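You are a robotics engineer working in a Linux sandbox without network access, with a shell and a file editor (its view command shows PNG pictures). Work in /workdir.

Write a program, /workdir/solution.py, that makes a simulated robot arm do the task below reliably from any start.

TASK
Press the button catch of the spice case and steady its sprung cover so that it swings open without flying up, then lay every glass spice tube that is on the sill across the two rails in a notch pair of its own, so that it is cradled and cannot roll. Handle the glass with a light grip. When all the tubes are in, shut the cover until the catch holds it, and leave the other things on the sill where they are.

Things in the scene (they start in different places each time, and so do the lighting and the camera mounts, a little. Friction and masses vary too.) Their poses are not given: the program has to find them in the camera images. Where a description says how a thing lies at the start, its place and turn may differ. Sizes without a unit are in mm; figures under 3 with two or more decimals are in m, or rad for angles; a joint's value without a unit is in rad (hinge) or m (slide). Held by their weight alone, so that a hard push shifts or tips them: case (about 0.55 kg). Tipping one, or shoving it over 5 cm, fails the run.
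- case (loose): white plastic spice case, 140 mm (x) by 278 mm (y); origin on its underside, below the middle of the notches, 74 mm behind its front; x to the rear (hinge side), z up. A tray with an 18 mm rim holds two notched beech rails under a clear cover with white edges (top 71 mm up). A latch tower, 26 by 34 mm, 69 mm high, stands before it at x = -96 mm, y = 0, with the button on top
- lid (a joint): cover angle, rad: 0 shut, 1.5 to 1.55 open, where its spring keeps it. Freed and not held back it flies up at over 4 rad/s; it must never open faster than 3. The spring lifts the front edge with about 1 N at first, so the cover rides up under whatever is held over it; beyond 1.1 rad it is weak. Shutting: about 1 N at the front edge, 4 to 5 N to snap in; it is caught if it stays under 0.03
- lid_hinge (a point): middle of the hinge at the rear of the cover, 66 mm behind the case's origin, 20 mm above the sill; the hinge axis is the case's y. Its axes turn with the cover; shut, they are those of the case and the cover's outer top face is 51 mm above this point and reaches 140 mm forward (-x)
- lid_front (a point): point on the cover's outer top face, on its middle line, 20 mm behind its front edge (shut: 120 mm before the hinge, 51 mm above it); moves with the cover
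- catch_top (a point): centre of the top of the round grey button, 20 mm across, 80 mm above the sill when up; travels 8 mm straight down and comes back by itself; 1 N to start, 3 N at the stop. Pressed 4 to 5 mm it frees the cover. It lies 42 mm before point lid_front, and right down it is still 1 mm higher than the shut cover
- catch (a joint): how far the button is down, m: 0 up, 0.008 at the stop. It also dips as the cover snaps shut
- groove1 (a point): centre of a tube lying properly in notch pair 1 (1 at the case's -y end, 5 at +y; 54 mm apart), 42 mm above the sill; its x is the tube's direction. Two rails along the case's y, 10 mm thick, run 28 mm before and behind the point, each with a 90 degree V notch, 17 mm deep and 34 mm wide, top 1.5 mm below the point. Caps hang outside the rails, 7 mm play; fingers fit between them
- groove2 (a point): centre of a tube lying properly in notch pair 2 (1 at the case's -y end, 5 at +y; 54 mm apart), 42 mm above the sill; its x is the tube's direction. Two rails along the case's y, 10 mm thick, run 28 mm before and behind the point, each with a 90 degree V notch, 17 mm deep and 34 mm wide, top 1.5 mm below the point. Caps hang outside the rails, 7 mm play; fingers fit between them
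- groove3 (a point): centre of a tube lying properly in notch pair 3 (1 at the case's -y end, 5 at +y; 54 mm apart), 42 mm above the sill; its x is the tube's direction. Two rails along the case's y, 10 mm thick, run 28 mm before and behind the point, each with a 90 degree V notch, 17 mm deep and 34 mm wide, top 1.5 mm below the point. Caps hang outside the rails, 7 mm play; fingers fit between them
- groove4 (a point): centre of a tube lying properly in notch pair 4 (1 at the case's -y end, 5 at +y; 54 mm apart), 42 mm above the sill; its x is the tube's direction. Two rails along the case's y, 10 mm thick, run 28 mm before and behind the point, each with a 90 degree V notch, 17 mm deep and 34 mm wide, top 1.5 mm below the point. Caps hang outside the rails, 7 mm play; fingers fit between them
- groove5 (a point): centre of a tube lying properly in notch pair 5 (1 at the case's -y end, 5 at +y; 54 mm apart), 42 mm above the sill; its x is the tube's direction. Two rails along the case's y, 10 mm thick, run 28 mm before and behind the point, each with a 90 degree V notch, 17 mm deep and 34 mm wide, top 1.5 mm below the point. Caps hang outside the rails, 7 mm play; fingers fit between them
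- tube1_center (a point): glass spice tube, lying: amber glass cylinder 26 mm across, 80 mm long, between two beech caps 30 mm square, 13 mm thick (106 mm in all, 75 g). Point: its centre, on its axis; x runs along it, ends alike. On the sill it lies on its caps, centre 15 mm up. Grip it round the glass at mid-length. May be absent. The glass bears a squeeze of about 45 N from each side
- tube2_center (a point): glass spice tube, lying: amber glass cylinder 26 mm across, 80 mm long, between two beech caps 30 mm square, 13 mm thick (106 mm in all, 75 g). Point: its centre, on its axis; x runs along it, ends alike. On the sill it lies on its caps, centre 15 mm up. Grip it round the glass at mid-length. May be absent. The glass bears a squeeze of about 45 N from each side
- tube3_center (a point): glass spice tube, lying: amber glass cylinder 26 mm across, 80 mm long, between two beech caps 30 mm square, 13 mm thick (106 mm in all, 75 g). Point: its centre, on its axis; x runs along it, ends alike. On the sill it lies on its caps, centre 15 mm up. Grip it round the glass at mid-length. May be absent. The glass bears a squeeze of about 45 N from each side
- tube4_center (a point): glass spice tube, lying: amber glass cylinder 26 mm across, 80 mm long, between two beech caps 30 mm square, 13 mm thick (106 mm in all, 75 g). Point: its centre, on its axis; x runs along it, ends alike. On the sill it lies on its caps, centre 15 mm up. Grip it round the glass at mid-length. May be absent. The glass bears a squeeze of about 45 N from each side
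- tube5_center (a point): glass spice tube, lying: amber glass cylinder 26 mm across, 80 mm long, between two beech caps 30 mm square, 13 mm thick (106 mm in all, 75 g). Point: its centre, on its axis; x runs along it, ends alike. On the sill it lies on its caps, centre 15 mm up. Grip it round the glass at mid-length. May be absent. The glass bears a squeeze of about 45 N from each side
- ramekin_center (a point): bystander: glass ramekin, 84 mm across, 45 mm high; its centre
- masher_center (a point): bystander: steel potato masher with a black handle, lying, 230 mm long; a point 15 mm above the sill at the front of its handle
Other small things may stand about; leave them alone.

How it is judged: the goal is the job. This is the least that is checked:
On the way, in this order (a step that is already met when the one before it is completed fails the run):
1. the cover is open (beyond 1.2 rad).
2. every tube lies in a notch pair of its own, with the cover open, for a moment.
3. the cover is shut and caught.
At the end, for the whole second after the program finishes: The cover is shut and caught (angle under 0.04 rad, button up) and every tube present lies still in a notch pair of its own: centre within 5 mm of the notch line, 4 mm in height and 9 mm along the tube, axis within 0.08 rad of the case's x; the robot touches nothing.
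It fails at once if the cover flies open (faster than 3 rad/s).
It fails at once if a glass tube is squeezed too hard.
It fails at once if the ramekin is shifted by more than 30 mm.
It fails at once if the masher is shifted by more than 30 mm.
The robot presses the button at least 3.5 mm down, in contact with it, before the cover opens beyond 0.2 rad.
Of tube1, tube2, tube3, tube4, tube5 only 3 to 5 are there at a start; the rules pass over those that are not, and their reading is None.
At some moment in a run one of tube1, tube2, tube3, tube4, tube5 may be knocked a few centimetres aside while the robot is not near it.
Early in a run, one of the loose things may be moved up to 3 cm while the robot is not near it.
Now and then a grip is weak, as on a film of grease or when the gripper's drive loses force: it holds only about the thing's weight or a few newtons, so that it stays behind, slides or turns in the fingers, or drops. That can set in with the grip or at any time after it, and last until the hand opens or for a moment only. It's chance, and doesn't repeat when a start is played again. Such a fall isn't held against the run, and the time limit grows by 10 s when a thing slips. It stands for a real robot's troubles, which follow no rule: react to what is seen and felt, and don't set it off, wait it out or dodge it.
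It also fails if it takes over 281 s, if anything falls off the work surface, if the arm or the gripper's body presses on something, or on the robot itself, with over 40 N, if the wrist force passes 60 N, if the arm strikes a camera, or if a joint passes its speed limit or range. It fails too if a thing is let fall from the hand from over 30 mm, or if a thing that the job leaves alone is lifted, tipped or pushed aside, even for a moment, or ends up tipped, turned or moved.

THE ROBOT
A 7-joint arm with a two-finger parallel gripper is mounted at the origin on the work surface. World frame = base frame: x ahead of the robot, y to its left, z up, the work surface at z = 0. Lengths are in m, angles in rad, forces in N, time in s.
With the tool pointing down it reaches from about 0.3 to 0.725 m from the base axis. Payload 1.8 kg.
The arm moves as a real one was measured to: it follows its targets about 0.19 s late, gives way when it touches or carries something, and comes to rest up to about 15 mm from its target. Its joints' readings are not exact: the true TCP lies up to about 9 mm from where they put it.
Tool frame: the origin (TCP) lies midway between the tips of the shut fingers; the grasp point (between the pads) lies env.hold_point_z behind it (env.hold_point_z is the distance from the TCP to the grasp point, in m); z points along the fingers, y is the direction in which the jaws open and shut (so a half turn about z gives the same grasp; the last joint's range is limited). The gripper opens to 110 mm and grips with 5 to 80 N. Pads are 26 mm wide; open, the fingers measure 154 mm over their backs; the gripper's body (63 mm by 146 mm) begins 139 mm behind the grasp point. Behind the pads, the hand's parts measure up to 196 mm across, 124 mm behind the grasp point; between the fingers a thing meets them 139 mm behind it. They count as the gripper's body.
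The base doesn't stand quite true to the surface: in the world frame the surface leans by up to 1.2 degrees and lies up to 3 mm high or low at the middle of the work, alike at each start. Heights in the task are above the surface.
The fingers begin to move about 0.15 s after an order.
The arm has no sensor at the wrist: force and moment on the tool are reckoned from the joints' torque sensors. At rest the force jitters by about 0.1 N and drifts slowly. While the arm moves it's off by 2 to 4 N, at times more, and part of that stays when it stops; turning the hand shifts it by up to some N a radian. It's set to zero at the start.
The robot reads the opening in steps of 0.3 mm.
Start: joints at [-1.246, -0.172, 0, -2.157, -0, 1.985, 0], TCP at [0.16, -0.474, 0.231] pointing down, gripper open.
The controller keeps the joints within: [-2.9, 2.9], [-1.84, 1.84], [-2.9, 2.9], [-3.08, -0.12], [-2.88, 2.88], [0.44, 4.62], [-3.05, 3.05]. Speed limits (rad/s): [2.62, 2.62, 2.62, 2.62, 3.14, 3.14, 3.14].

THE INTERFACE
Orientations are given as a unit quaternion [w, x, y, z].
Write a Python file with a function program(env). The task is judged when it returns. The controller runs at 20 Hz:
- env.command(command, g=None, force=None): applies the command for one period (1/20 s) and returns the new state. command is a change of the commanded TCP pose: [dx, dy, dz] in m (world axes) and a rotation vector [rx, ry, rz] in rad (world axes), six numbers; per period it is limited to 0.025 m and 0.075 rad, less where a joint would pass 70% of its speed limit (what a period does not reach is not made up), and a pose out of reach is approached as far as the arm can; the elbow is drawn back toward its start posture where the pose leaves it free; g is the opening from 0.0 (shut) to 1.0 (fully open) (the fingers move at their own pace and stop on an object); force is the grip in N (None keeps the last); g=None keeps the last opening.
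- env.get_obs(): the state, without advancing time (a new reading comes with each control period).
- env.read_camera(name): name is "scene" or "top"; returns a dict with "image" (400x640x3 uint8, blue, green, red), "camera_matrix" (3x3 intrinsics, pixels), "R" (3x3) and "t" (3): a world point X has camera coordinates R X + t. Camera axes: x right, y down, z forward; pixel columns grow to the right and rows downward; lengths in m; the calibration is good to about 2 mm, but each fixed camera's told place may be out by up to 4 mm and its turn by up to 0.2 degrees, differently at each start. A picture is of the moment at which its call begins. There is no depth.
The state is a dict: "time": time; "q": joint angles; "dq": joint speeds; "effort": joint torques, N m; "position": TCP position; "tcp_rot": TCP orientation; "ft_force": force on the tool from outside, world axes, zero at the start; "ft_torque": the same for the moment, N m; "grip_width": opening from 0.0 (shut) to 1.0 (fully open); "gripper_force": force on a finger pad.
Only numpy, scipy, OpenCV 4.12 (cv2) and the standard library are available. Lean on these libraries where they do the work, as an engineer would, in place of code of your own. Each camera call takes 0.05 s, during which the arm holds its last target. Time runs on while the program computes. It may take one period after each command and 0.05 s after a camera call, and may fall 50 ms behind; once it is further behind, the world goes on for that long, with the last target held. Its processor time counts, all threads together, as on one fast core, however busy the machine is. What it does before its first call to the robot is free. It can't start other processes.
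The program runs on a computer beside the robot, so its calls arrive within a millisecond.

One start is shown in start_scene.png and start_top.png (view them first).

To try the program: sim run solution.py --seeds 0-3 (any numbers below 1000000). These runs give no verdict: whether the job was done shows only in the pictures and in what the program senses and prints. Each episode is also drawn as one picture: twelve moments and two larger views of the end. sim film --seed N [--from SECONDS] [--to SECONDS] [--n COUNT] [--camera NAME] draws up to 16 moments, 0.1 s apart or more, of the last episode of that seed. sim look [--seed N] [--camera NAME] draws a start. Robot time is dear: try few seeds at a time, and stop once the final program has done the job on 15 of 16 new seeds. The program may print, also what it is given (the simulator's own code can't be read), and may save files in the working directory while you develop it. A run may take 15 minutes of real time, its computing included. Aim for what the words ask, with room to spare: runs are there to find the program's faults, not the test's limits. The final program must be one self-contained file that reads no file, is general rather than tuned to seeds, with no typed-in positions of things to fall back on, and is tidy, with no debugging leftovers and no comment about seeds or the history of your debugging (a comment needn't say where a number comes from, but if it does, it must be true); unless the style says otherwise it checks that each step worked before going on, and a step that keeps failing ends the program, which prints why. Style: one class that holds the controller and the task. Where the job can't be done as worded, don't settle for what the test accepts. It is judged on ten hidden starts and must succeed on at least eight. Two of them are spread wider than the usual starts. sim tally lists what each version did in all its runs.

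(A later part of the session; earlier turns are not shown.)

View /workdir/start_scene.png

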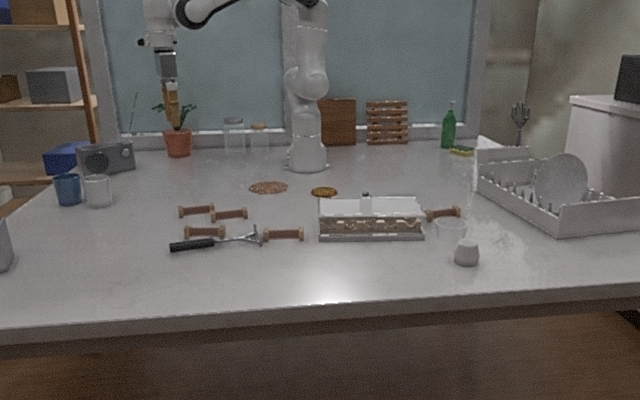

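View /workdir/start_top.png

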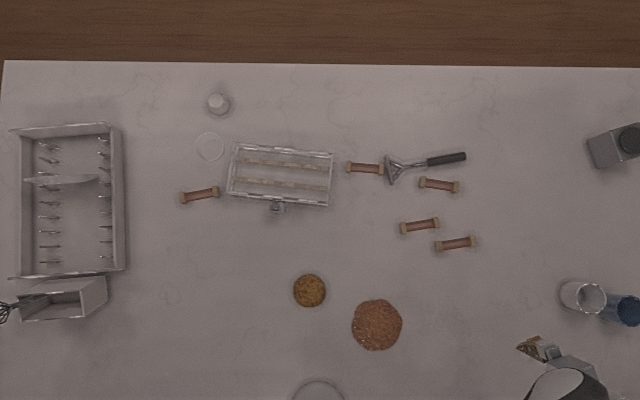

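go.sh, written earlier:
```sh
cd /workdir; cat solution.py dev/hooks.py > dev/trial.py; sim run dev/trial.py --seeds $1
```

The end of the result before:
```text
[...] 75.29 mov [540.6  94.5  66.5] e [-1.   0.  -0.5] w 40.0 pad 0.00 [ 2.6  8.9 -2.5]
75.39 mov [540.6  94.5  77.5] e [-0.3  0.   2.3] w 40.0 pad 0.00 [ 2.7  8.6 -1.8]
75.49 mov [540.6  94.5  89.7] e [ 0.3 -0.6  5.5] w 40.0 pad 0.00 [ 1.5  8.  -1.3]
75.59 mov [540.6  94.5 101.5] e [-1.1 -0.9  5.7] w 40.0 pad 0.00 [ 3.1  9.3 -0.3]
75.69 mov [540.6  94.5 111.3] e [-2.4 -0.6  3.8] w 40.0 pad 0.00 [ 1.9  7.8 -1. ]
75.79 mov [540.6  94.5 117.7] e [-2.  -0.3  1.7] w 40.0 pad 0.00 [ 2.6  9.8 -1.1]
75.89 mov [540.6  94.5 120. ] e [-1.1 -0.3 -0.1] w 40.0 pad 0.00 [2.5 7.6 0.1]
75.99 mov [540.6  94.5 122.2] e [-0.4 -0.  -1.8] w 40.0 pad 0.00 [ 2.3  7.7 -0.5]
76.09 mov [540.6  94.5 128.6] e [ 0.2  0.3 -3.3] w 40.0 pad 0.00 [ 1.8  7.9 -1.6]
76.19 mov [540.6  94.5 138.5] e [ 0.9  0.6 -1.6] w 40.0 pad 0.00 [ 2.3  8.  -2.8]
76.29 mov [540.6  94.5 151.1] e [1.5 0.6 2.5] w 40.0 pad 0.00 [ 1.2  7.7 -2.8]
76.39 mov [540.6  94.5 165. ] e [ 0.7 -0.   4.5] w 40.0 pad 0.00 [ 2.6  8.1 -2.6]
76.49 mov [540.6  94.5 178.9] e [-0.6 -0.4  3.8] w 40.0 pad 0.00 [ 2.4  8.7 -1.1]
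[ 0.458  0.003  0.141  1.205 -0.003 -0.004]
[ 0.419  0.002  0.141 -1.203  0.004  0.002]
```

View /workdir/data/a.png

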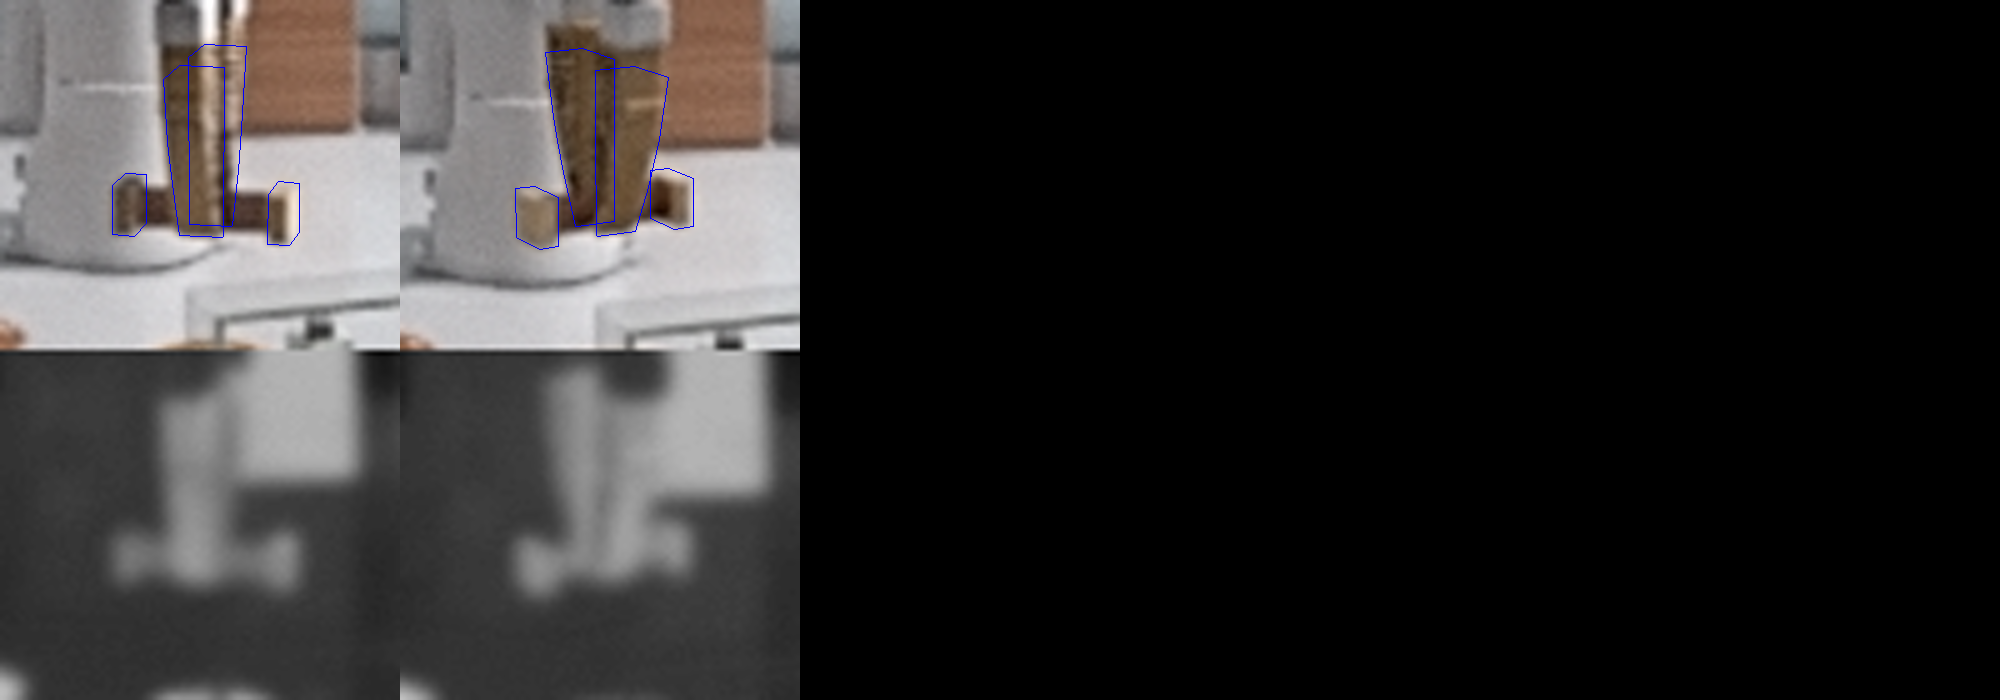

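```bash
cd /workdir; PYTHONPATH=dev python3 - <<'E'
from ed import *
rep("""JOINT_STIFFNESS = np.diag([35., 25, 63, 16, 14, 17, 6])     # these three fitted to logged motion
WRIST_STIFFNESS = np.diag([313.] * 3 + [6.5] * 3)
JOINT_FRICTION = np.array([.74, .6, 1.26, .94, .37, .43, .24])
KP, KI, KD, FRICTION_SHARE = .5, 2.5, .07, .8""","""JOINT_STIFFNESS = np.diag([35., 25, 63, 16, 14, 17, 6])     # these two fitted to logged motion
WRIST_STIFFNESS = np.diag([313.] * 3 + [6.5] * 3)
FRICTION_OFFSET = np.array([.3, .48, .45, .75, .27, .34, .19])    # N m, less than the whole friction
KP, KI, KD = .5, 2.5, .06""")
rep("JOINT_FRICTION * np.tanh","FRICTION_OFFSET * np.tanh")
rep("+ FRICTION_SHARE * jacobian @ friction","+ jacobian @ friction")
between("        integral = self.integral.copy()","    def rise(self, z","""        integral, heights = self.integral.copy(), deque(maxlen=4)
        pace, periods_there = 0, 0
        while periods_there < 8:
            pace = min(pace + speed / 8, speed)
            height = max(self.pose[2] - pace * PERIOD, z)
            periods_there += height == z
            self.step(np.r_[self.pose[:2], height, self.pose[3:]])
            heights.append(self.state['position'][2])
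            if self.pad_force > force or (self.lag[2] < -stall and heights[0] - heights[-1] < .001):
                self.integral = integral
                self.hold_here()
                return True
        return False

""")
rep("def fit(self, view, layers, spread, behind=(), before=(), reach=5):","def fit(self, view, layers, spread, behind=(), before=(), focus=None, reach=5):")
rep("""        and is expected within its spread. Returns x and the share of the picture left unexplained.""","""        and is expected within its spread. Only pixels within reach of the focus count (by default
        of the layers). Returns x and the share of the picture that is left unexplained.""")
rep("        solids = sum(layers(0 * spread), [])\n","        solids = focus or sum(layers(0 * spread), [])\n")
between("    def inspect(self, held)","    def lay_down","""    def inspect(self, held):
        \"\"\"Show the held tube side-on to the scene camera, against a plain background.\"\"\"
        spots = lattice(np.arange(.36, .54, .02), np.arange(-.34, .35, .02), [TRAVEL_Z])
        spots = spots[to_local(self.case, spots)[:, 0] < -.07]
        u, v = self.project(self.projection(self.scene), spots + (0, 0, .022)).T
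        coloured = cv2.blur((self.scene.warm - .07).clip(0, .15), (53, 31))
        detour = sum(np.linalg.norm(spots - end[:3], axis=1) for end in (self.pose, self.case))
        spot = spots[np.argmin(detour + 40 * map_coordinates(coloured, [v, u], order=1))]
        self.travel(np.r_[spot, np.copysign(max(abs(self.pose[3]), 1.3), self.pose[3]), 0, 0])
        self.wait(.5)
        return self.measure_hold(self.photograph('scene', 3), held)

    def measure_hold(self, view, held):
        \"\"\"How the tube sits in the fingers; as it was taken, if the picture is unclear.\"\"\"
        hand, fingers = self.hand_pose(), self.finger_solids(self.width)
        far, near = fingers if hand[3] < 0 else fingers[::-1]

        def tube(x):
            return held + [x[0], 0, x[1], 0, 0, x[2]]

        def layers(x):
            (glass,), caps = self.tube_layers(tube(x))
            shifted = hand + [0, x[3], x[4], 0, 0, 0]       # takes up the scene camera's error
            return [[to_sill(shifted, solid)] for solid in (far, glass, *caps, near)]

        focus = [to_sill(hand, lattice((-.058, .058), [0], (0, .026))),
                 to_sill(hand, lattice((-PAD_HALF, PAD_HALF), (-.03, .03), (0, .04)))]
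        x, misfit = self.fit(view, layers, (.01, .003, .3, .006, .006), focus=focus)
        return tube(x) if misfit < .15 else held

""")
rep("return abs(self.width - 2 * GLASS_RADIUS) < .005","return .018 < self.width < .032")
save()
E
cat > dev/t7.py <<'E'
from off import *
of=SpiceCaseRobot.fit
def ft(*a,**k):
    x=of(*a,**k);print(x[0]*1e3,'%.3f'%x[1]);return x
SpiceCaseRobot.fit=ft
for key in sys.argv[1:]:
  D=pickle.load(open('data/run_%s.pkl'%key,'rb'))
  for v in D['views']:
    if v['why']=='inspect':
        r=robot();r.errors=v['errors'];r.state=v['state'];w=r.make_view('scene',[v])
        for d in(0,.01,-.015):r.measure_hold(w,np.array([d,0,.013,0,0,d*10]))
E
python3 dev/t7.py 0.00315; sh dev/go.sh 1
```

```text
[  1.753  -0.268 -26.656  -1.743   0.939] 0.023
[  -8.212   -0.286 -126.858   -1.772    0.955] 0.023
[ 16.769  -0.283 123.332  -1.762   0.954] 0.023
[ 1.245 -0.21  14.253  0.966  1.665] 0.035
[ -8.691  -0.172 -86.097   1.036   1.626] 0.035
[ 16.21   -0.164 163.95    0.948   1.617] 0.035
seed 1: ran (212.12 s, 3.52 s of it while the program computed)
  peaks (forces smoothed over 0.04 s; joint_speed as a share of its limit): {'wrist_N': 12.23, 'joint_speed': 0.47}
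  printed:
    0.3 survey case [536.2 100.8 180.6] cover 0.00 in [] loose [[446, -241, 15, -379], [520, -420, 15, 786], [485, -143, 15, -445], [650, -296, 15, -1293], [610, 310, 15, 145]] masher [ 699. -210.  349.]
    6.9 lower calibrate True z 3.0 of -20.0 pad 2.3
    15.2 lower calibrate True z -0.8 of -20.0 pad 3.7
    23.3 lower calibrate True z -5.3 of -20.0 pad 2.4
    24.5 calibrate (array([ -0.4,   0.1,   8.2, -11. ,  12.2,  -1.3,   0. ,   0.7,  -2.2,   1. ,   2.1,   0.3,  -0.6,  -2.3,   6.6,  -5.8,   0.9]), 3, 3)
    27.3 survey case [537.7  96.3 180.7] cover 0.00 in [] loose [[448, -247, 15, -377], [522, -426, 15, 789], [652, -301, 15, -1294], [486, -148, 15, -443], [612, 306, 15, 142]] masher [ 701. -215.  349.]
    34.3 lower open_cover True z 71.2 of 64.0 pad 3.5
    45.7 survey case [538.9  95.  181.6] cover 1.54 in [] loose [[416, -186, 15, -380], [522, -426, 15, 788], [652, -301, 15, -1293], [486, -148, 15, -444], [612, 306, 15, 142]] masher [ 701. -215.  349.]
    55.5 pick held [ 0.7 13.3 -3.3] w 23.4 f 15.0 room 10 tilt [0. 0.]
    57.5 inspect [-2.5 14.8  2.4] fit [-2.7 -2. ] 0.02
    64.4 lower lay_down False z 28.5 of 24.2 pad 15.0
    71.5 survey case [538.9  95.4 181.3] cover 1.54 in [(2, 4.3, -0.0)] loose [[522, -425, 15, 788], [652, -301, 15, -1293], [486, -148, 15, -445], [612, 306, 15, 144]] masher [ 701. -215.  349.]
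    82.3 pick held None w 0.3 f 0.0 room 128 tilt [0. 0.]
    85.2 survey case [538.9  95.3 181.5] cover 1.54 in [(2, 4.3, 0.0)] loose [[523, -427, 15, 785], [652, -301, 15, -1292], [486, -148, 15, -445], [612, 306, 15, 141]] masher [ 701. -215.  349.]
    95.2 pick held [-0.2 13.2  0.5] w 23.1 f 15.0 room 128 tilt [0. 0.]
    96.8 inspect [ 1.6 13.3 18.6] fit [-2.1 -0.4] 0.03
    103.4 lower lay_down False z 28.4 of 25.7 pad 15.0
    110.4 survey case [538.9  95.4 181.3] cover 1.54 in [(0, 1.5, -0.4), (2, 4.4, -0.1)] loose [[652, -301, 15, -1293], [486, -148, 15, -445], [612, 306, 15, 142]] masher [ 701. -215.  349.]
    120.7 pick held [ 0.4 13.2 -1.6] w 23.1 f 15.0 room 24 tilt [0. 0.]
    123.1 inspect [-2.2 14.5  0. ] fit [-2.5  0.2] 0.04
    129.9 lower lay_down False z 28.3 of 24.5 pad 15.0
    137.0 survey case [538.9  95.6 180.9] cover 1.54 in [(0, 1.5, -0.4), (2, 4.5, -0.2), (4, 4.2, 1.3)] loose [[486, -148, 15, -445], [612, 306, 15, 145]] masher [ 701. -215.  349.]
    146.7 pick held [ 0.6 13.2 -3. ] w 23.1 f 15.0 room 55 tilt [0. 0.]
    148.6 inspect [-2.  13.9  0.2] fit [-2.2 -0.1] 0.04
    155.1 lower lay_down False z 28.5 of 25.1 pad 15.0
    162.1 survey case [538.9  95.5 180.8] cover 1.54 in [(0, 1.7, -0.1), (1, 3.9, 0.0), (2, 4.5, -0.0), (4, 4.3, 1.5)] loose [[612, 306, 15, 145]] masher [ 701. -215.  349.]
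    174.9 pick held [ 0.6 10.1 -2.6] w 23.1 f 15.0 room 8 tilt [-15.   0.]
    180.1 inspect [ -2.6   9.9 -54.3] fit [1.8 1.7] 0.03
    186.0 lower lay_down False z 31.7 of 28.9 pad 15.0
    193.0 survey case [539.   95.4 180. ] cover 1.54 in [(0, 1.7, 0.0), (1, 3.8, 0.2), (2, 4.4, 0.3), (3, 3.8, 0.0), (4, 4.1, 1.6)] loose [] masher [ 701. -215.  349.]
    205.3 lower shut_cover True z 67.4 of 56.0 pad 5.8
    210.4 survey case [546.   97.3 177.1] cover 0.00 in [(0, 1.8, -0.2), (1, 3.9, -0.3), (2, 4.6, -0.0), (3, 4.3, -0.2), (4, 4.1, -0.5)] loose [] masher [ 701. -215.  349.]
    Done: 5 of 5 tubes lie in notches, the cover is shut.
    log 0.00315
seed 1 drawn, picture: /workdir/pics/film_8_1.png
1 run
```

```bash
cd /workdir; python3 dev/seg.py 0.00315 200 208 3; python3 dev/seg.py 0.00315 79.5 82.4 3; python3 dev/t3.py 0.00315 7 >/dev/null
```

View /workdir/data/a.png

View /workdir/pics/film_8_1.png

```text
200.06 shu [599.7 106.4 137.2] e [-2.3 -0.1  1.7] w 99.9 pad 0.00 [ 0.1  0.6 -0.2]
200.21 shu [592.2 105.1 138.6] e [-2.3  0.3  0.8] w 99.9 pad 0.00 [0.8 0.9 0.8]
200.36 shu [583.6 103.5 139.7] e [-2.6  0.2  0.5] w 99.9 pad 0.11 [0.7 1.5 0.9]
200.51 shu [573.9 101.7 140.3] e [-2.7  0.1  0.1] w 99.9 pad 0.12 [1.3 0.4 0.6]
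200.66 shu [565.9 100.3 141. ] e [-2.8  0.  -0.6] w 99.9 pad 0.17 [ 0.7  0.8 -0.2]
200.81 shu [557.7  98.8 141.4] e [-1.5  0.2 -0.7] w 99.9 pad 0.19 [ 0.7  0.8 -0.4]
200.96 shu [549.1  97.2 141.2] e [-0.6  0.4 -0.9] w 99.9 pad 0.20 [0.5 0.5 1.1]
201.11 shu [540.1  95.6 140.4] e [-0.8  0.4 -0.8] w 99.9 pad 0.27 [1.  0.9 2.3]
201.26 shu [530.9  93.9 138.9] e [-1.   0.3 -1. ] w 99.9 pad 0.30 [0.6 0.7 1.6]
201.41 shu [521.6  92.2 136.7] e [-0.9  0.4 -1.1] w 99.9 pad 0.35 [ 0.1 -0.8  2.1]
201.56 shu [512.4  90.5 133.8] e [-0.7  0.5 -1.2] w 99.9 pad 0.40 [0.4 0.1 1.9]
201.71 shu [503.3  88.9 130.9] e [-0.5  0.6 -1.3] w 99.9 pad 0.47 [-0.7  0.1  2.4]
201.86 shu [494.5  87.3 127.8] e [ 0.8  0.8 -1. ] w 99.9 pad 0.51 [0.4 0.6 1.6]
202.01 shu [486.2  85.8 124.3] e [ 2.   1.1 -0.7] w 99.9 pad 0.50 [1.4 0.5 1.9]
202.16 shu [478.6  84.4 120.2] e [ 0.2  0.8 -1.5] w 99.9 pad 0.57 [1.  0.5 3.8]
202.31 shu [471.7  83.1 115.9] e [ 0.6  0.8 -2. ] w 99.9 pad 0.43 [2.2 0.6 2.1]
202.46 shu [465.6  82.  111.4] e [ 0.7  0.8 -2.4] w 99.9 pad 0.58 [ 1.3 -0.7  3.3]
202.61 shu [460.2  81.  106.9] e [ 1.5  1.  -1.8] w 99.9 pad 0.69 [ 0.1 -1.   3. ]
202.76 shu [455.5  80.2 102.5] e [ 1.9  0.8 -1.5] w 99.9 pad 0.71 [-0.6 -0.6  4. ]
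202.91 shu [451.6  79.5  98.4] e [ 1.8  0.5 -1.3] w 99.9 pad 0.78 [-0.6 -0.7  4.1]
203.06 shu [448.5  78.9  94.6] e [ 2.   0.4 -0.8] w 99.9 pad 0.90 [ 0.2 -0.8  4.1]
203.21 shu [445.9  78.4  90.8] e [ 2.2  0.4 -0.4] w 99.9 pad 0.91 [ 0.5 -0.3  3.6]
203.36 shu [444.   78.1  87.6] e [ 1.9  0.  -0.1] w 99.9 pad 1.01 [-0.5 -0.6  3.9]
203.51 shu [442.6  77.8  85.2] e [2.2 0.2 0.4] w 99.9 pad 0.97 [-0.3  0.6  3.4]
203.66 shu [441.7  77.7  83.6] e [2.3 0.1 0.6] w 99.9 pad 1.00 [-1.2  0.8  2.8]
203.81 shu [441.3  77.6  82.9] e [2.  0.  0.3] w 99.9 pad 1.05 [-1.1  0.2  2.8]
203.96 low [441.3  77.6  82.5] e [ 1.5 -0.1 -0.3] w 99.9 pad 1.09 [-1.6  0.1  3.7]
204.11 low [441.3  77.6  81.4] e [ 1.  -0.3 -0.6] w 99.9 pad 1.10 [-1.3  0.2  2.8]
204.26 low [441.3  77.6  79.5] e [ 0.4 -0.6 -0.6] w 99.9 pad 1.13 [-1.3  0.2  3.9]
204.41 low [441.3  77.6  77.2] e [ 0.6 -0.7 -0. ] w 99.9 pad 1.20 [-2.  -0.2  4.5]
204.56 low [441.3  77.6  75. ] e [ 1.4 -0.7  0.4] w 99.9 pad 2.17 [-2.9 -0.6  6.2]
204.71 low [441.3  77.6  72.7] e [ 0.4 -0.9 -1.1] w 99.9 pad 2.06 [-3.3 -0.5  5.6]
204.86 low [441.3  77.6  70.5] e [-0.8 -1.1 -2.6] w 99.9 pad 3.13 [-3.9 -0.9  7.4]
205.01 low [441.3  77.6  68.2] e [-1.  -1.1 -3.4] w 99.9 pad 3.71 [-4.4 -0.2  8.9]
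205.16 low [441.3  77.6  66. ] e [-1.2 -1.  -4.1] w 99.9 pad 3.38 [-4.2 -0.5  9.1]
205.31 low [441.3  77.6  63.7] e [-0.3 -0.8 -2.5] w 99.9 pad 5.78 [-4.1  0.7 12.1]
205.46 mov [442.4  78.5  67.9] e [-0.4 -0.2  0.3] w 99.9 pad 3.54 [-4.1 -0.7  7.2]
205.61 mov [442.4  78.5  69.4] e [-1.1 -0.8 -1.2] w 99.9 pad 2.36 [-2.  -0.6  4.4]
205.76 mov [442.4  78.5  71.6] e [-0.9 -0.5 -0. ] w 99.9 pad 2.08 [-2.1 -0.4  4. ]
205.91 mov [442.4  78.5  74.3] e [-0.7 -0.6  1.2] w 99.9 pad 1.03 [-1.6  0.5  0.8]
206.06 mov [442.4  78.5  77.1] e [-0.5 -0.4  2.9] w 99.9 pad 0.31 [-1.1  1.1 -1.6]
206.21 mov [442.4  78.5  79.6] e [ 0.1 -0.5  4.2] w 99.9 pad 0.00 [-0.6  0.5 -2.1]
206.36 mov [442.4  78.5  81.6] e [-0.1 -0.8  4. ] w 99.9 pad 0.00 [-0.4  0.7 -1.9]
206.51 mov [442.4  78.5  82.8] e [-0.3 -0.4  2.8] w 99.9 pad 0.00 [-0.1 -0.2 -2.1]
206.66 wai [442.4  78.5  83. ] e [ 0.1 -0.1  1.9] w 99.9 pad 0.00 [ 0.1 -0.4 -2.1]
206.81 wai [442.4  78.5  83. ] e [-0.3 -0.3  1. ] w 99.9 pad 0.00 [ 0.6 -1.  -1.8]
206.96 wai [442.4  78.5  83. ] e [-0.4 -0.2  0.9] w 99.9 pad 0.00 [ 0.6 -0.7 -1.6]
207.11 wai [442.4  78.5  83. ] e [-0.4 -0.1  0.9] w 99.9 pad 0.00 [ 0.1 -0.6 -1.8]
207.26 mov [442.4  78.5  87.7] e [-0.4 -0.2  0.9] w 99.9 pad 0.00 [ 0.5 -0.7 -2.1]
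207.41 mov [442.4  78.5  99.3] e [ 0.5 -0.   1.6] w 99.9 pad 0.00 [ 0.4 -0.4 -3.5]
207.56 mov [442.4  78.5 112. ] e [-1.1 -0.3  2.9] w 99.9 pad 0.00 [ 0.1  1.2 -2. ]
207.71 mov [442.4  78.5 119.5] e [-2.1 -0.3  2. ] w 99.9 pad 0.00 [1.  1.4 0. ]
207.86 mov [441.4  78.  120.1] e [-1.8 -0.  -1.2] w 99.9 pad 0.00 [ 0.9  0.8 -1. ]
79.60 set [ 521.8 -425.5    3. ] e [ 0.7 -0.4  1. ] w 43.9 pad 0.00 [ 0.4 11.5  1. ]
79.75 wai [ 521.8 -425.5    3. ] e [ 0.8 -0.2  1.1] w 43.9 pad 0.00 [ 0.7 11.2  0.6]
79.90 wai [ 521.8 -425.5    3. ] e [ 0.3 -0.6  1.1] w 23.4 pad 15.08 [-0.5 11.6  0.6]
80.05 wai [ 521.8 -425.5    3. ] e [ 0.4 -0.3  1. ] w 23.4 pad 14.99 [-0.1 11.3  0.8]
80.20 wai [ 521.8 -425.5    3. ] e [ 0.5 -0.2  1. ] w 24.7 pad 3.91 [-0.1 11.5  0.6]
80.35 wai [ 521.8 -425.5    3. ] e [ 0.4 -0.2  1. ] w 24.7 pad 3.85 [-0.  11.6  0.6]
80.50 mov [ 521.8 -425.5    4.8] e [ 0.3 -0.2  1. ] w 24.7 pad 3.85 [ 0.1 11.4  0.3]
80.65 mov [ 521.8 -425.5    9.9] e [ 0.3 -0.1  1.7] w 24.7 pad 3.85 [-0.5 11.3 -1. ]
80.80 mov [ 521.8 -425.5   17.4] e [-0.8  0.5  3.3] w 24.7 pad 3.85 [-0.8 11.5 -1.4]
80.95 mov [ 521.8 -425.5   25.8] e [-1.2  1.2  3.4] w 24.4 pad 3.82 [-1.2 12.5 -1.9]
81.10 mov [ 521.8 -425.5   33.8] e [-1.9  1.2  0.7] w 6.8 pad 0.56 [ 0.1 10.2  0.2]
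81.25 mov [ 521.8 -425.5   39.8] e [-2.5  1.7 -3.8] w 0.3 pad 0.00 [-0.4  9.5  0.2]
81.40 mov [ 521.8 -425.5   42.8] e [-0.7  0.9 -0.8] w 0.3 pad 0.00 [ 0.5  9.6 -0.5]
81.55 mov [ 521.8 -425.5   45.3] e [-0.5  0.2  1. ] w 0.3 pad 0.00 [-0.6 10.4 -0.5]
81.70 mov [ 521.8 -425.5   56.8] e [-0.4 -0.  -0.1] w 0.3 pad 0.00 [-0.6 11.9 -1.3]
81.85 mov [ 521.8 -425.5   74.8] e [-0.4  0.6  2.8] w 0.3 pad 0.00 [-0.6 11.3 -2.2]
82.00 mov [ 521.8 -425.5   94.7] e [-1.7  1.4  4.2] w 0.3 pad 0.00 [-0.4 10.1 -2.2]
82.15 mov [ 521.8 -425.5  111. ] e [-1.9  1.5  1.7] w 0.3 pad 0.00 [-1.5  9.9 -1. ]
82.30 mov [ 521.8 -425.5  119.4] e [-1.2  0.9 -1.5] w 0.3 pad 0.00 [-2.2 11.  -0.6]
```

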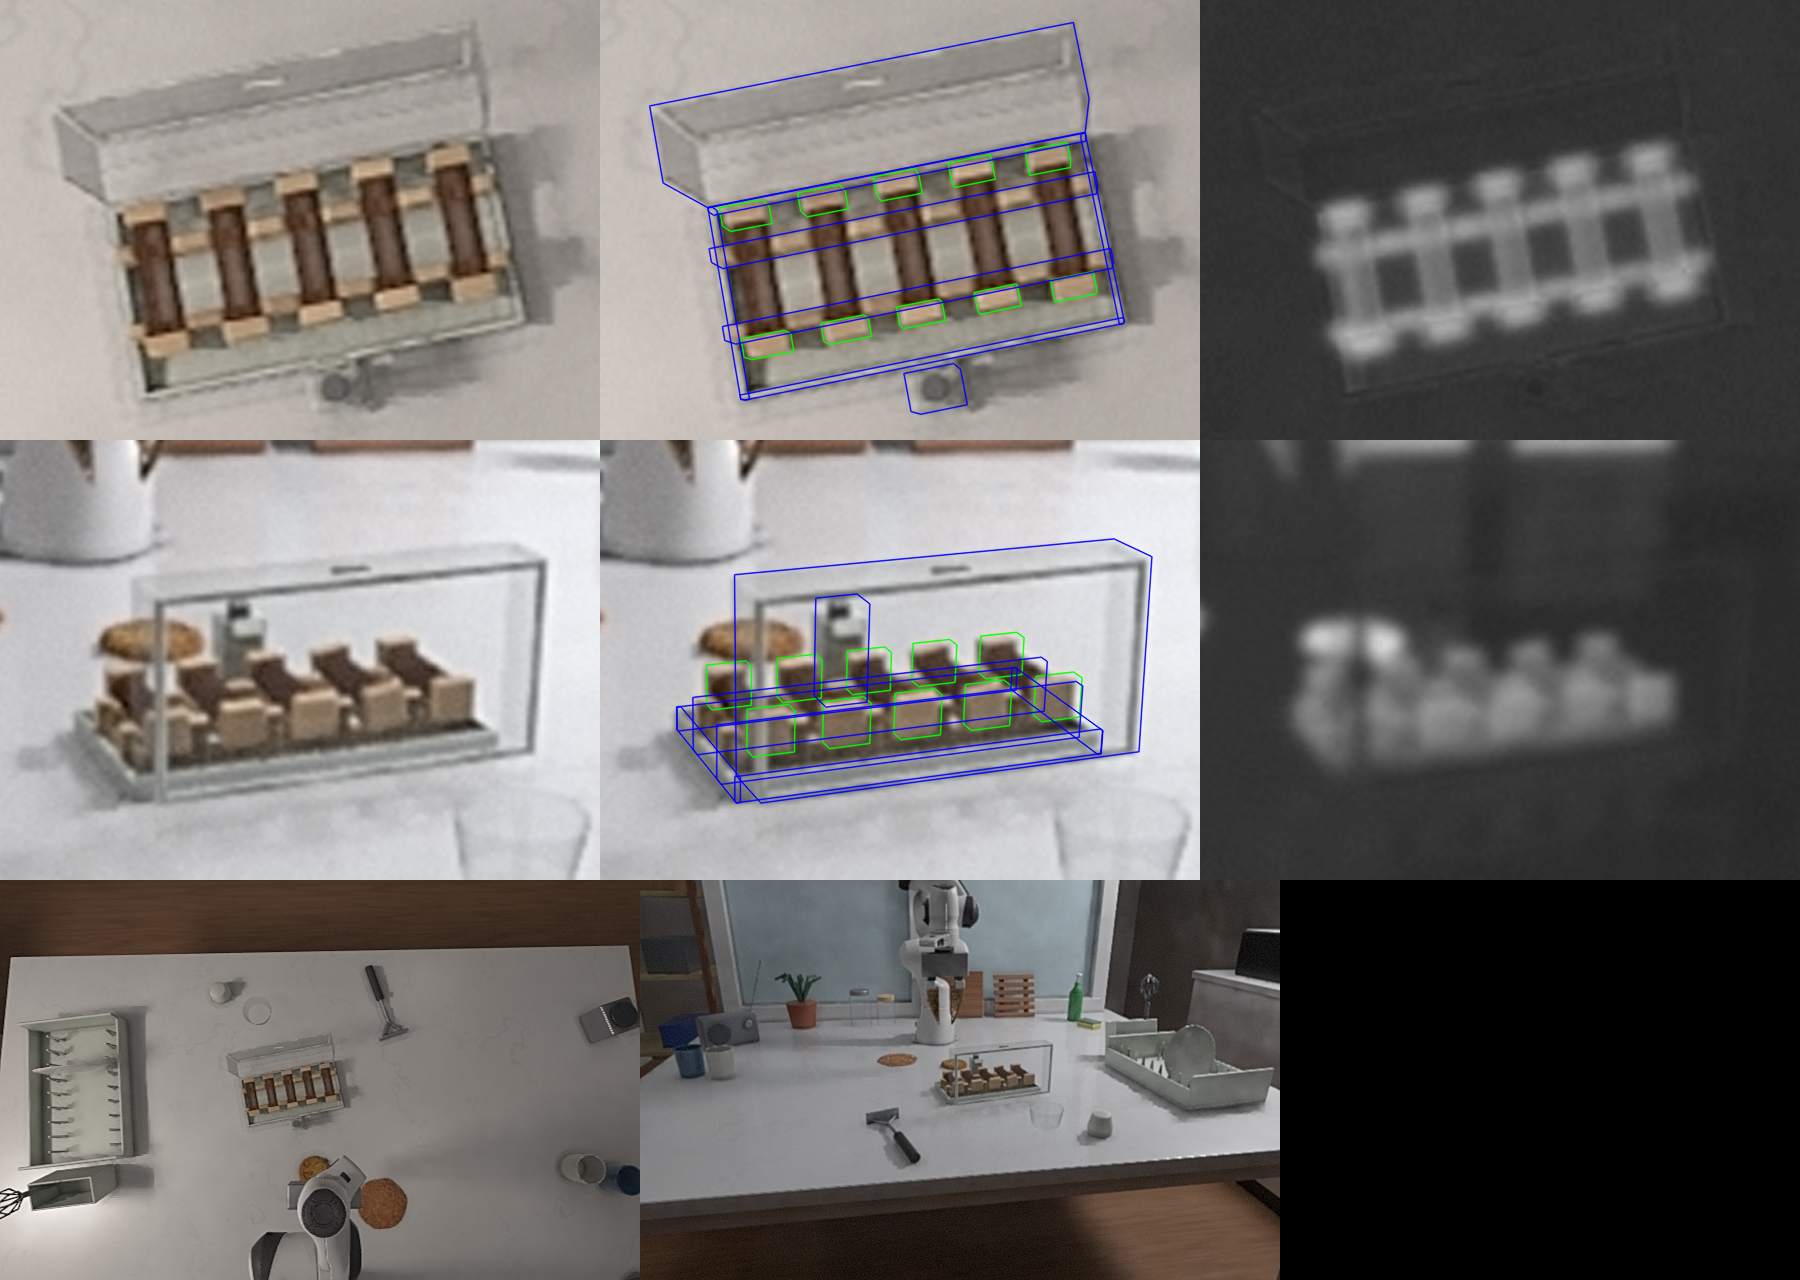

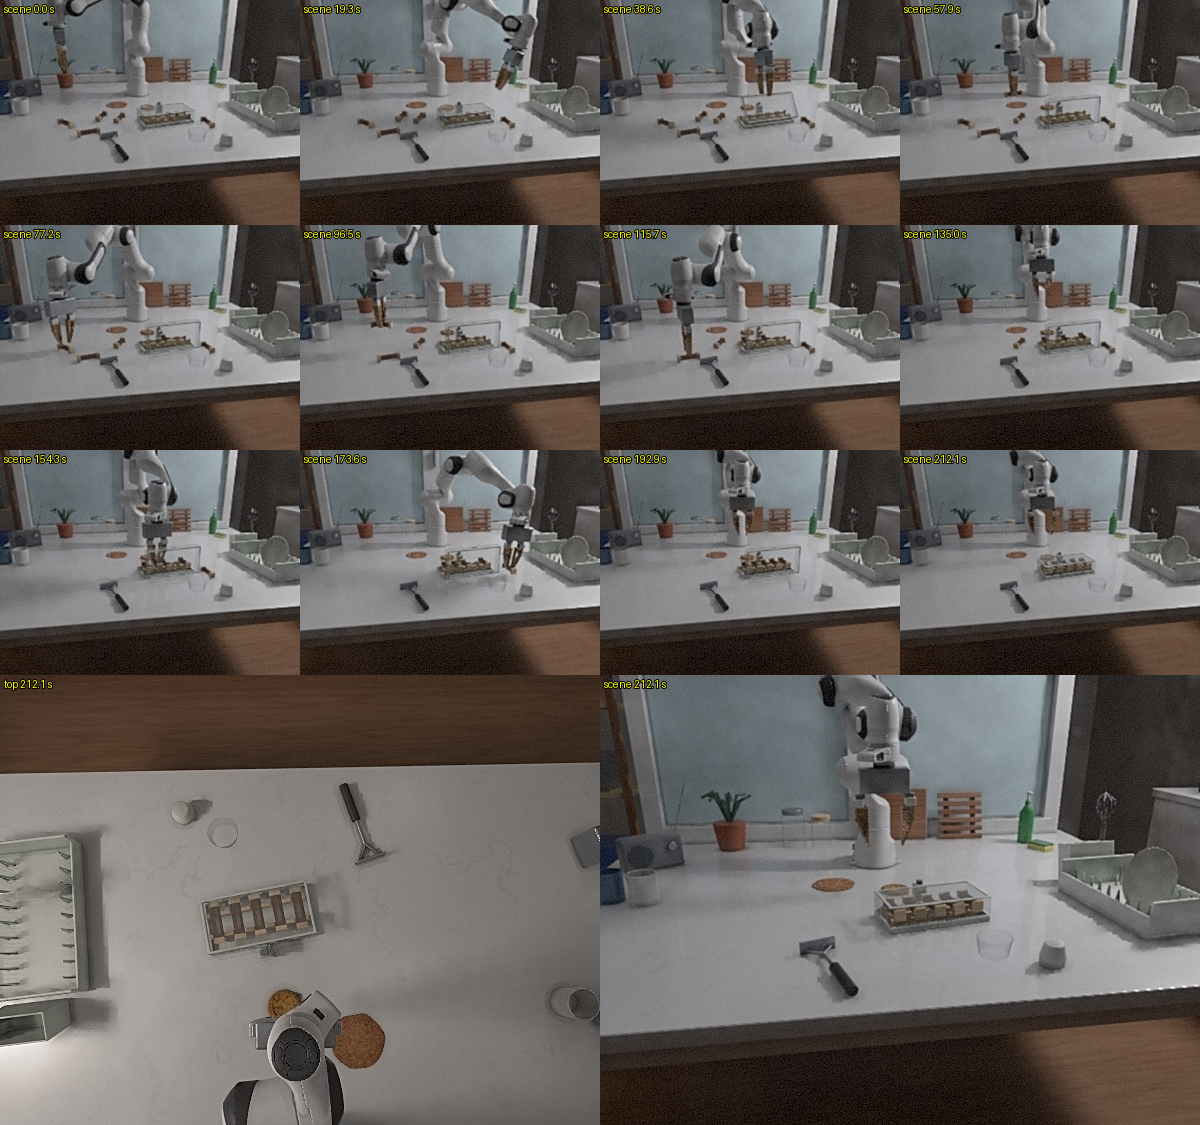

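```bash
cd /workdir; PYTHONPATH=dev python3 - <<'E'
from ed import *
rep("""    def lower(self, z, speed, force=np.inf, stall=.0045):
        \"\"\"Go straight down to z. Returns True if a finger's force or a stall ended it sooner.\"\"\"""",
"""    def lower(self, z, speed, force=np.inf, stall=.0045, slant=(0, 0)):
        \"\"\"Go down to z, moving by slant in x and y for each metre of descent.

        Returns True if a finger's force or a stall ended it sooner.
        \"\"\"""")
rep("            self.step(np.r_[self.pose[:2], height, self.pose[3:]])\n","            xy = self.pose[:2] + np.multiply(slant, self.pose[2] - height)\n            self.step(np.r_[xy, height, self.pose[3:]])\n")
rep("""        for force in (5, 7, 10):
            self.lower(HINGE[2] + COVER_HEIGHT - .015, .015, force, .02)
            self.rise(HINGE[2] + COVER_HEIGHT + .012, .02)
""","""        # The last stretch follows the cover's arc as well, or the finger would drag the case.
        slant, ajar = -rotation(self.case)[:2, 0] * COVER_HEIGHT / STEADY_RADIUS, self.pose
        for force in (5, 7, 10):
            self.lower(HINGE[2] + COVER_HEIGHT - .015, .015, force, .02, slant)
            self.move(ajar, .025)
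""")
rep("def move(self, pose, speed=.36)","def move(self, pose, speed=.42)")
rep("""            body = np.vstack([self.hand_points(max(self.width, self.opening)),
                              lattice((-TUBE_HALF, 0, TUBE_HALF), (-.02, .02), (0, .03))])
""","""            body = self.hand_points(max(self.width, self.opening))
            if self.holding():
                body = np.vstack([body, lattice((-TUBE_HALF, 0, TUBE_HALF), (-.02, .02), (0, .03))])
""")
rep("        self.opening = .04\n        self.wait(.6)","        self.opening = .04\n        self.wait(.4)")
rep("        self.opening = 0\n        self.wait(.7)","        self.opening = 0\n        self.wait(.5)")
rep("""        return tube(x) if misfit < .15 else held
""","""        noise = np.array([.003, .003, .08])                 # what shading alone can feign
        return tube(x[:3] - x[:3].clip(-noise, noise)) if misfit < .15 else held
""")
rep("cover's white edges lie best on bright lines in the views","cover's edges lie best on thin lines in the views")
save()
t=open('dev/hooks.py').read()
t=t.replace("""'%s fit %s %.2f'%(r[[0,2,5]]*1e3,s.lastfit[0][3:]*1e3""","""'%s fit %s %.2f'%(r[[0,2,5]]*1e3,s.lastfit[0]*1e3""")
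t=t.replace("""loose %s masher %s'%(s.case[[0,1,3]]*1e3,s.cover,sorted(rel),[(t[:4]*1e3).round().astype(int).tolist() for t in s.loose],None if s.masher is None else (s.masher[[0,1,3]]*1e3).round())""","""loose %s masher %s'%(s.case[[0,1,3]]*1e3,s.cover,sorted(rel),sorted((t[:4]*1e3).round().astype(int).tolist() for t in s.loose),None if s.masher is None else (s.masher[[0,1,3]]*1e3).round())""")
open('dev/hooks.py','w').write(t)
E
sh dev/go.sh 13; sh dev/go.sh 18; sh dev/go.sh 20
```

```text
seed 13: ran (30.11 s, 0.46 s of it while the program computed)
  peaks (forces smoothed over 0.04 s; joint_speed as a share of its limit): {'wrist_N': 7.26, 'joint_speed': 0.55}
  printed:
    0.3 survey case [520.8 193.7  21.3] cover 0.00 in [] loose [[460, -350, 15, -293], [512, -268, 15, -912], [630, 342, 15, -1196], [641, -209, 15, 1062]] masher [ 699. -190. 5934.]
    6.6 lower calibrate True z 2.3 of -20.0 pad 4.3
    14.8 lower calibrate True z 1.3 of -20.0 pad 3.6
    23.0 lower calibrate True z -4.2 of -20.0 pad 3.3
    24.2 calibrate (array([-1.5, -1.8,  6.7, -8.4, 15.3, -1.4,  0. , -1.1, -0.4, -0.2,  0.3, -1.1, -0.2, -0.3,  8.9, -5.1, -0.1]), 3, 3)
    27.1 survey case [518.6 192.8  21.4] cover 0.00 in [] loose [[459, -350, 15, -287], [510, -269, 15, -912], [628, 342, 15, -1199], [638, -209, 15, 1062]] masher [ 696. -190. 5934.]
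    Stopped: the arm is held up on its way.
    log 0.00350
seed 13 drawn, picture: /workdir/pics/film_9_13.png
1 run
seed 18: ran (163.79 s, 2.19 s of it while the program computed)
  peaks (forces smoothed over 0.04 s; joint_speed as a share of its limit): {'wrist_N': 7.2, 'joint_speed': 0.51}
  printed:
    0.3 survey case [ 645.    26.7 -166.2] cover 0.02 in [] loose [[405, -304, 15, 1054], [486, -228, 15, 452], [492, -461, 15, 847], [563, 323, 15, 1356], [582, -234, 15, 1169]] masher [ 670. -231.  209.]
    7.3 lower calibrate True z 4.1 of -20.0 pad 2.8
    14.6 lower calibrate True z -1.2 of -20.0 pad 3.1
    23.0 lower calibrate True z -2.3 of -20.0 pad 2.8
    24.2 calibrate (array([ 6.5,  4.7,  1.2, -7.1,  9.4,  0.9,  0. , -0.9,  0.2,  2.5,  0.5, -0.5,  0.3, -3.2,  4.3, -5.6, -0.5]), 3, 3)
    27.0 survey case [ 644.5   26.1 -167. ] cover 0.04 in [] loose [[403, -306, 15, 1052], [484, -229, 15, 451], [491, -463, 15, 847], [555, -269, 15, 1167], [562, 324, 15, 1359]] masher [ 670. -231.  209.]
    34.6 lower open_cover True z 71.5 of 64.0 pad 3.5
    46.4 survey case [ 644.8   24.3 -162.5] cover 1.56 in [] loose [[403, -306, 15, 1051], [485, -229, 15, 451], [491, -463, 15, 847], [555, -269, 15, 1167], [562, 325, 15, 1357]] masher [ 670. -231.  209.]
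    57.8 pick held [-0.4 13.2  1.1] w 23.4 f 15.0 room 99 tilt [0. 0.]
    59.8 inspect [ 0.  13.2  1.1] fit [ 3.4 -0.  -4.3  3.4 -0.9] 0.04
    66.2 lower lay_down False z 29.0 of 25.8 pad 15.0
    70.6 survey case [ 644.8   23.9 -163.5] cover 1.56 in [(2, 2.1, 1.1)] loose [[403, -306, 15, 1052], [485, -229, 15, 450], [555, -270, 15, 1166], [562, 324, 15, 1358]] masher [ 670. -231.  209.]
    80.3 pick held [ 0.3 13.2 -0.6] w 23.4 f 15.0 room 14 tilt [0. 0.]
    81.6 inspect [ 0.3 13.2 -0.6] fit [ 1.2  0.7  1.3  3.7 -1.5] 0.02
    88.0 lower lay_down False z 28.7 of 25.8 pad 15.0
    92.4 survey case [ 644.9   23.9 -164.1] cover 1.56 in [(0, 1.3, 0.4), (2, 2.1, 0.9)] loose [[403, -306, 15, 1053], [485, -229, 15, 452], [562, 324, 15, 1358]] masher [ 670. -231.  209.]
    101.7 pick held [ 0.6 13.2 -1.7] w 23.4 f 15.0 room 42 tilt [0. 0.]
    103.8 inspect [ 0.6 13.2 -1.7] fit [ 1.  -1.4  7.4  2.2  0.7] 0.02
    110.2 lower lay_down False z 28.6 of 25.8 pad 15.0
    114.6 survey case [ 645.    23.8 -165.9] cover 1.56 in [(0, 1.4, 0.5), (2, 2.1, 1.0), (4, 2.2, 1.5)] loose [[403, -306, 15, 1054], [562, 324, 15, 1357]] masher [ 670. -231.  209.]
    125.1 pick held [ 0.3 13.2  0. ] w 23.4 f 15.0 room inf tilt [0. 0.]
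    126.3 inspect [ 0.3 13.2  0. ] fit [ 1.6 -0.2  1.8  3.4 -0.8] 0.01
    132.9 lower lay_down False z 29.2 of 25.8 pad 15.0
    137.2 survey case [ 645.1   24.5 -165.4] cover 1.56 in [(0, 1.3, -0.2), (1, 1.1, 0.5), (2, 2.0, 0.3), (4, 2.2, 0.8)] loose [[562, 324, 15, 1358]] masher [ 670. -231.  209.]
    147.1 pick held [ 0.2 13.1 -1.4] w 23.4 f 15.0 room 131 tilt [0. 0.]
    148.5 inspect [ 0.2 13.1 -1.4] fit [-1.5 -2.1 -4.8  3.4  1.4] 0.02
    155.0 lower lay_down False z 29.2 of 25.9 pad 15.0
    159.4 survey case [ 644.9   24.4 -167. ] cover 1.56 in [(0, 1.7, 0.5), (1, 1.6, 0.9), (4, 2.2, 1.4)] loose [] masher [ 670. -231.  209.]
    162.2 survey case [ 645.    24.6 -167. ] cover 1.56 in [(0, 1.6, 0.2), (1, 1.5, 0.7), (4, 2.2, 1.1)] loose [] masher [ 670. -231.  209.]
    Stopped: only 3 of 5 tubes are to be seen.
    log 0.01164
seed 18 drawn, picture: /workdir/pics/film_10_18.png
1 run
seed 20: ran (155.35 s, 2.15 s of it while the program computed)
  peaks (forces smoothed over 0.04 s; joint_speed as a share of its limit): {'wrist_N': 7.78, 'joint_speed': 0.55}
  printed:
    0.3 survey case [537.8  95.3   9.8] cover 0.00 in [] loose [[375, -365, 15, -859], [463, -247, 15, -449], [465, 356, 15, -1513], [512, -452, 15, 1273], [695, -126, 15, 1494]] masher [ 652. -167. 4154.]
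    7.1 lower calibrate True z 3.4 of -20.0 pad 3.8
    14.4 lower calibrate True z 0.4 of -20.0 pad 4.0
    22.3 lower calibrate True z -2.3 of -20.0 pad 1.4
    23.5 calibrate (array([ 4. ,  0.6,  5.1, -4.2, 11.5, -4.2,  0. ,  0.1,  2.5, -0.1, -1.9,  0. ,  0.8, -0.3,  6.3, -5.4, -0.5]), 3, 3)
    26.4 survey case [538.1  99.6   8. ] cover 0.00 in [] loose [[375, -359, 15, -855], [447, 352, 15, -1515], [463, -242, 15, -451], [511, -446, 15, 1272], [695, -122, 15, 1490]] masher [ 652. -162. 4154.]
    33.4 lower open_cover True z 71.3 of 64.0 pad 3.9
    45.0 survey case [538.7  99.2   3.9] cover 1.56 in [] loose [[375, -359, 15, -857], [447, 352, 15, -1515], [463, -243, 15, -452], [511, -446, 15, 1272], [695, -122, 15, 1491]] masher [ 652. -162. 4154.]
    54.9 pick held None w 0.3 f 0.0 room 102 tilt [0. 0.]
    57.6 survey case [538.7  99.1   4. ] cover 1.56 in [] loose [[375, -359, 15, -855], [448, 353, 15, -1524], [463, -242, 15, -451], [511, -446, 15, 1272], [695, -122, 15, 1492]] masher [ 652. -162. 4154.]
    67.4 pick held [-0.7 13.1  3.1] w 23.1 f 15.0 room 103 tilt [0. 0.]
    68.8 inspect [-0.7 13.1  3.1] fit [ -0.6  -1.1 -15.9  -3.3  -0.8] 0.02
    75.3 lower lay_down False z 28.8 of 25.9 pad 15.0
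    79.5 survey case [538.7  99.8   3.8] cover 1.56 in [(2, 1.3, -1.2)] loose [[375, -359, 15, -856], [463, -242, 15, -450], [511, -446, 15, 1271], [695, -122, 15, 1491]] masher [ 652. -162. 4154.]
    89.8 pick held [-0.1 13.   0.2] w 23.1 f 15.0 room 17 tilt [0. 0.]
    95.5 inspect [-0.1 13.   0.2] fit [ 2.7 -0.7 -7.9 -3.4  1. ] 0.01
    101.9 lower lay_down False z 28.4 of 26.0 pad 15.0
    106.0 survey case [538.7  99.7   4.1] cover 1.56 in [(0, 2.0, -1.5), (2, 1.3, -0.9)] loose [[375, -359, 15, -857], [463, -243, 15, -451], [511, -446, 15, 1272]] masher [ 650. -165. 4154.]
    116.5 pick held [ 0.2 13.   0.2] w 23.1 f 15.0 room 61 tilt [0. 0.]
    118.4 inspect [ 0.2 13.   0.2] fit [ 2.8 -0.2  6.  -2.1  0.5] 0.02
    124.9 lower lay_down False z 27.6 of 26.0 pad 15.0
    129.2 survey case [538.7  99.7   3.3] cover 1.56 in [(0, 2.1, -1.5), (2, 1.2, -0.8), (4, 3.6, -0.8)] loose [[375, -359, 15, -857], [463, -242, 15, -450]] masher [ 650. -165. 4154.]
    139.0 pick held [ 0.7 13.2 -3.1] w 23.1 f 15.0 room 83 tilt [0. 0.]
    140.5 inspect [ 0.7 13.2 -3.1] fit [-1.8  0.1 -9.1 -3.2 -0.7] 0.01
    146.8 lower lay_down False z 28.5 of 25.8 pad 15.0
    150.9 survey case [538.6  99.9   0.8] cover 1.56 in [(0, 2.4, -1.7), (2, 1.4, -1.1), (4, 3.4, -1.0)] loose [[463, -243, 15, -450]] masher [ 650. -165. 4154.]
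    153.7 survey case [538.6  99.9   1. ] cover 1.56 in [(0, 2.4, -1.6), (2, 1.5, -1.1), (4, 3.4, -0.9)] loose [[463, -242, 15, -450]] masher [ 650. -165. 4154.]
    Stopped: only 4 of 5 tubes are to be seen.
    log 0.03022
seed 20 drawn, picture: /workdir/pics/film_11_20.png
1 run
```

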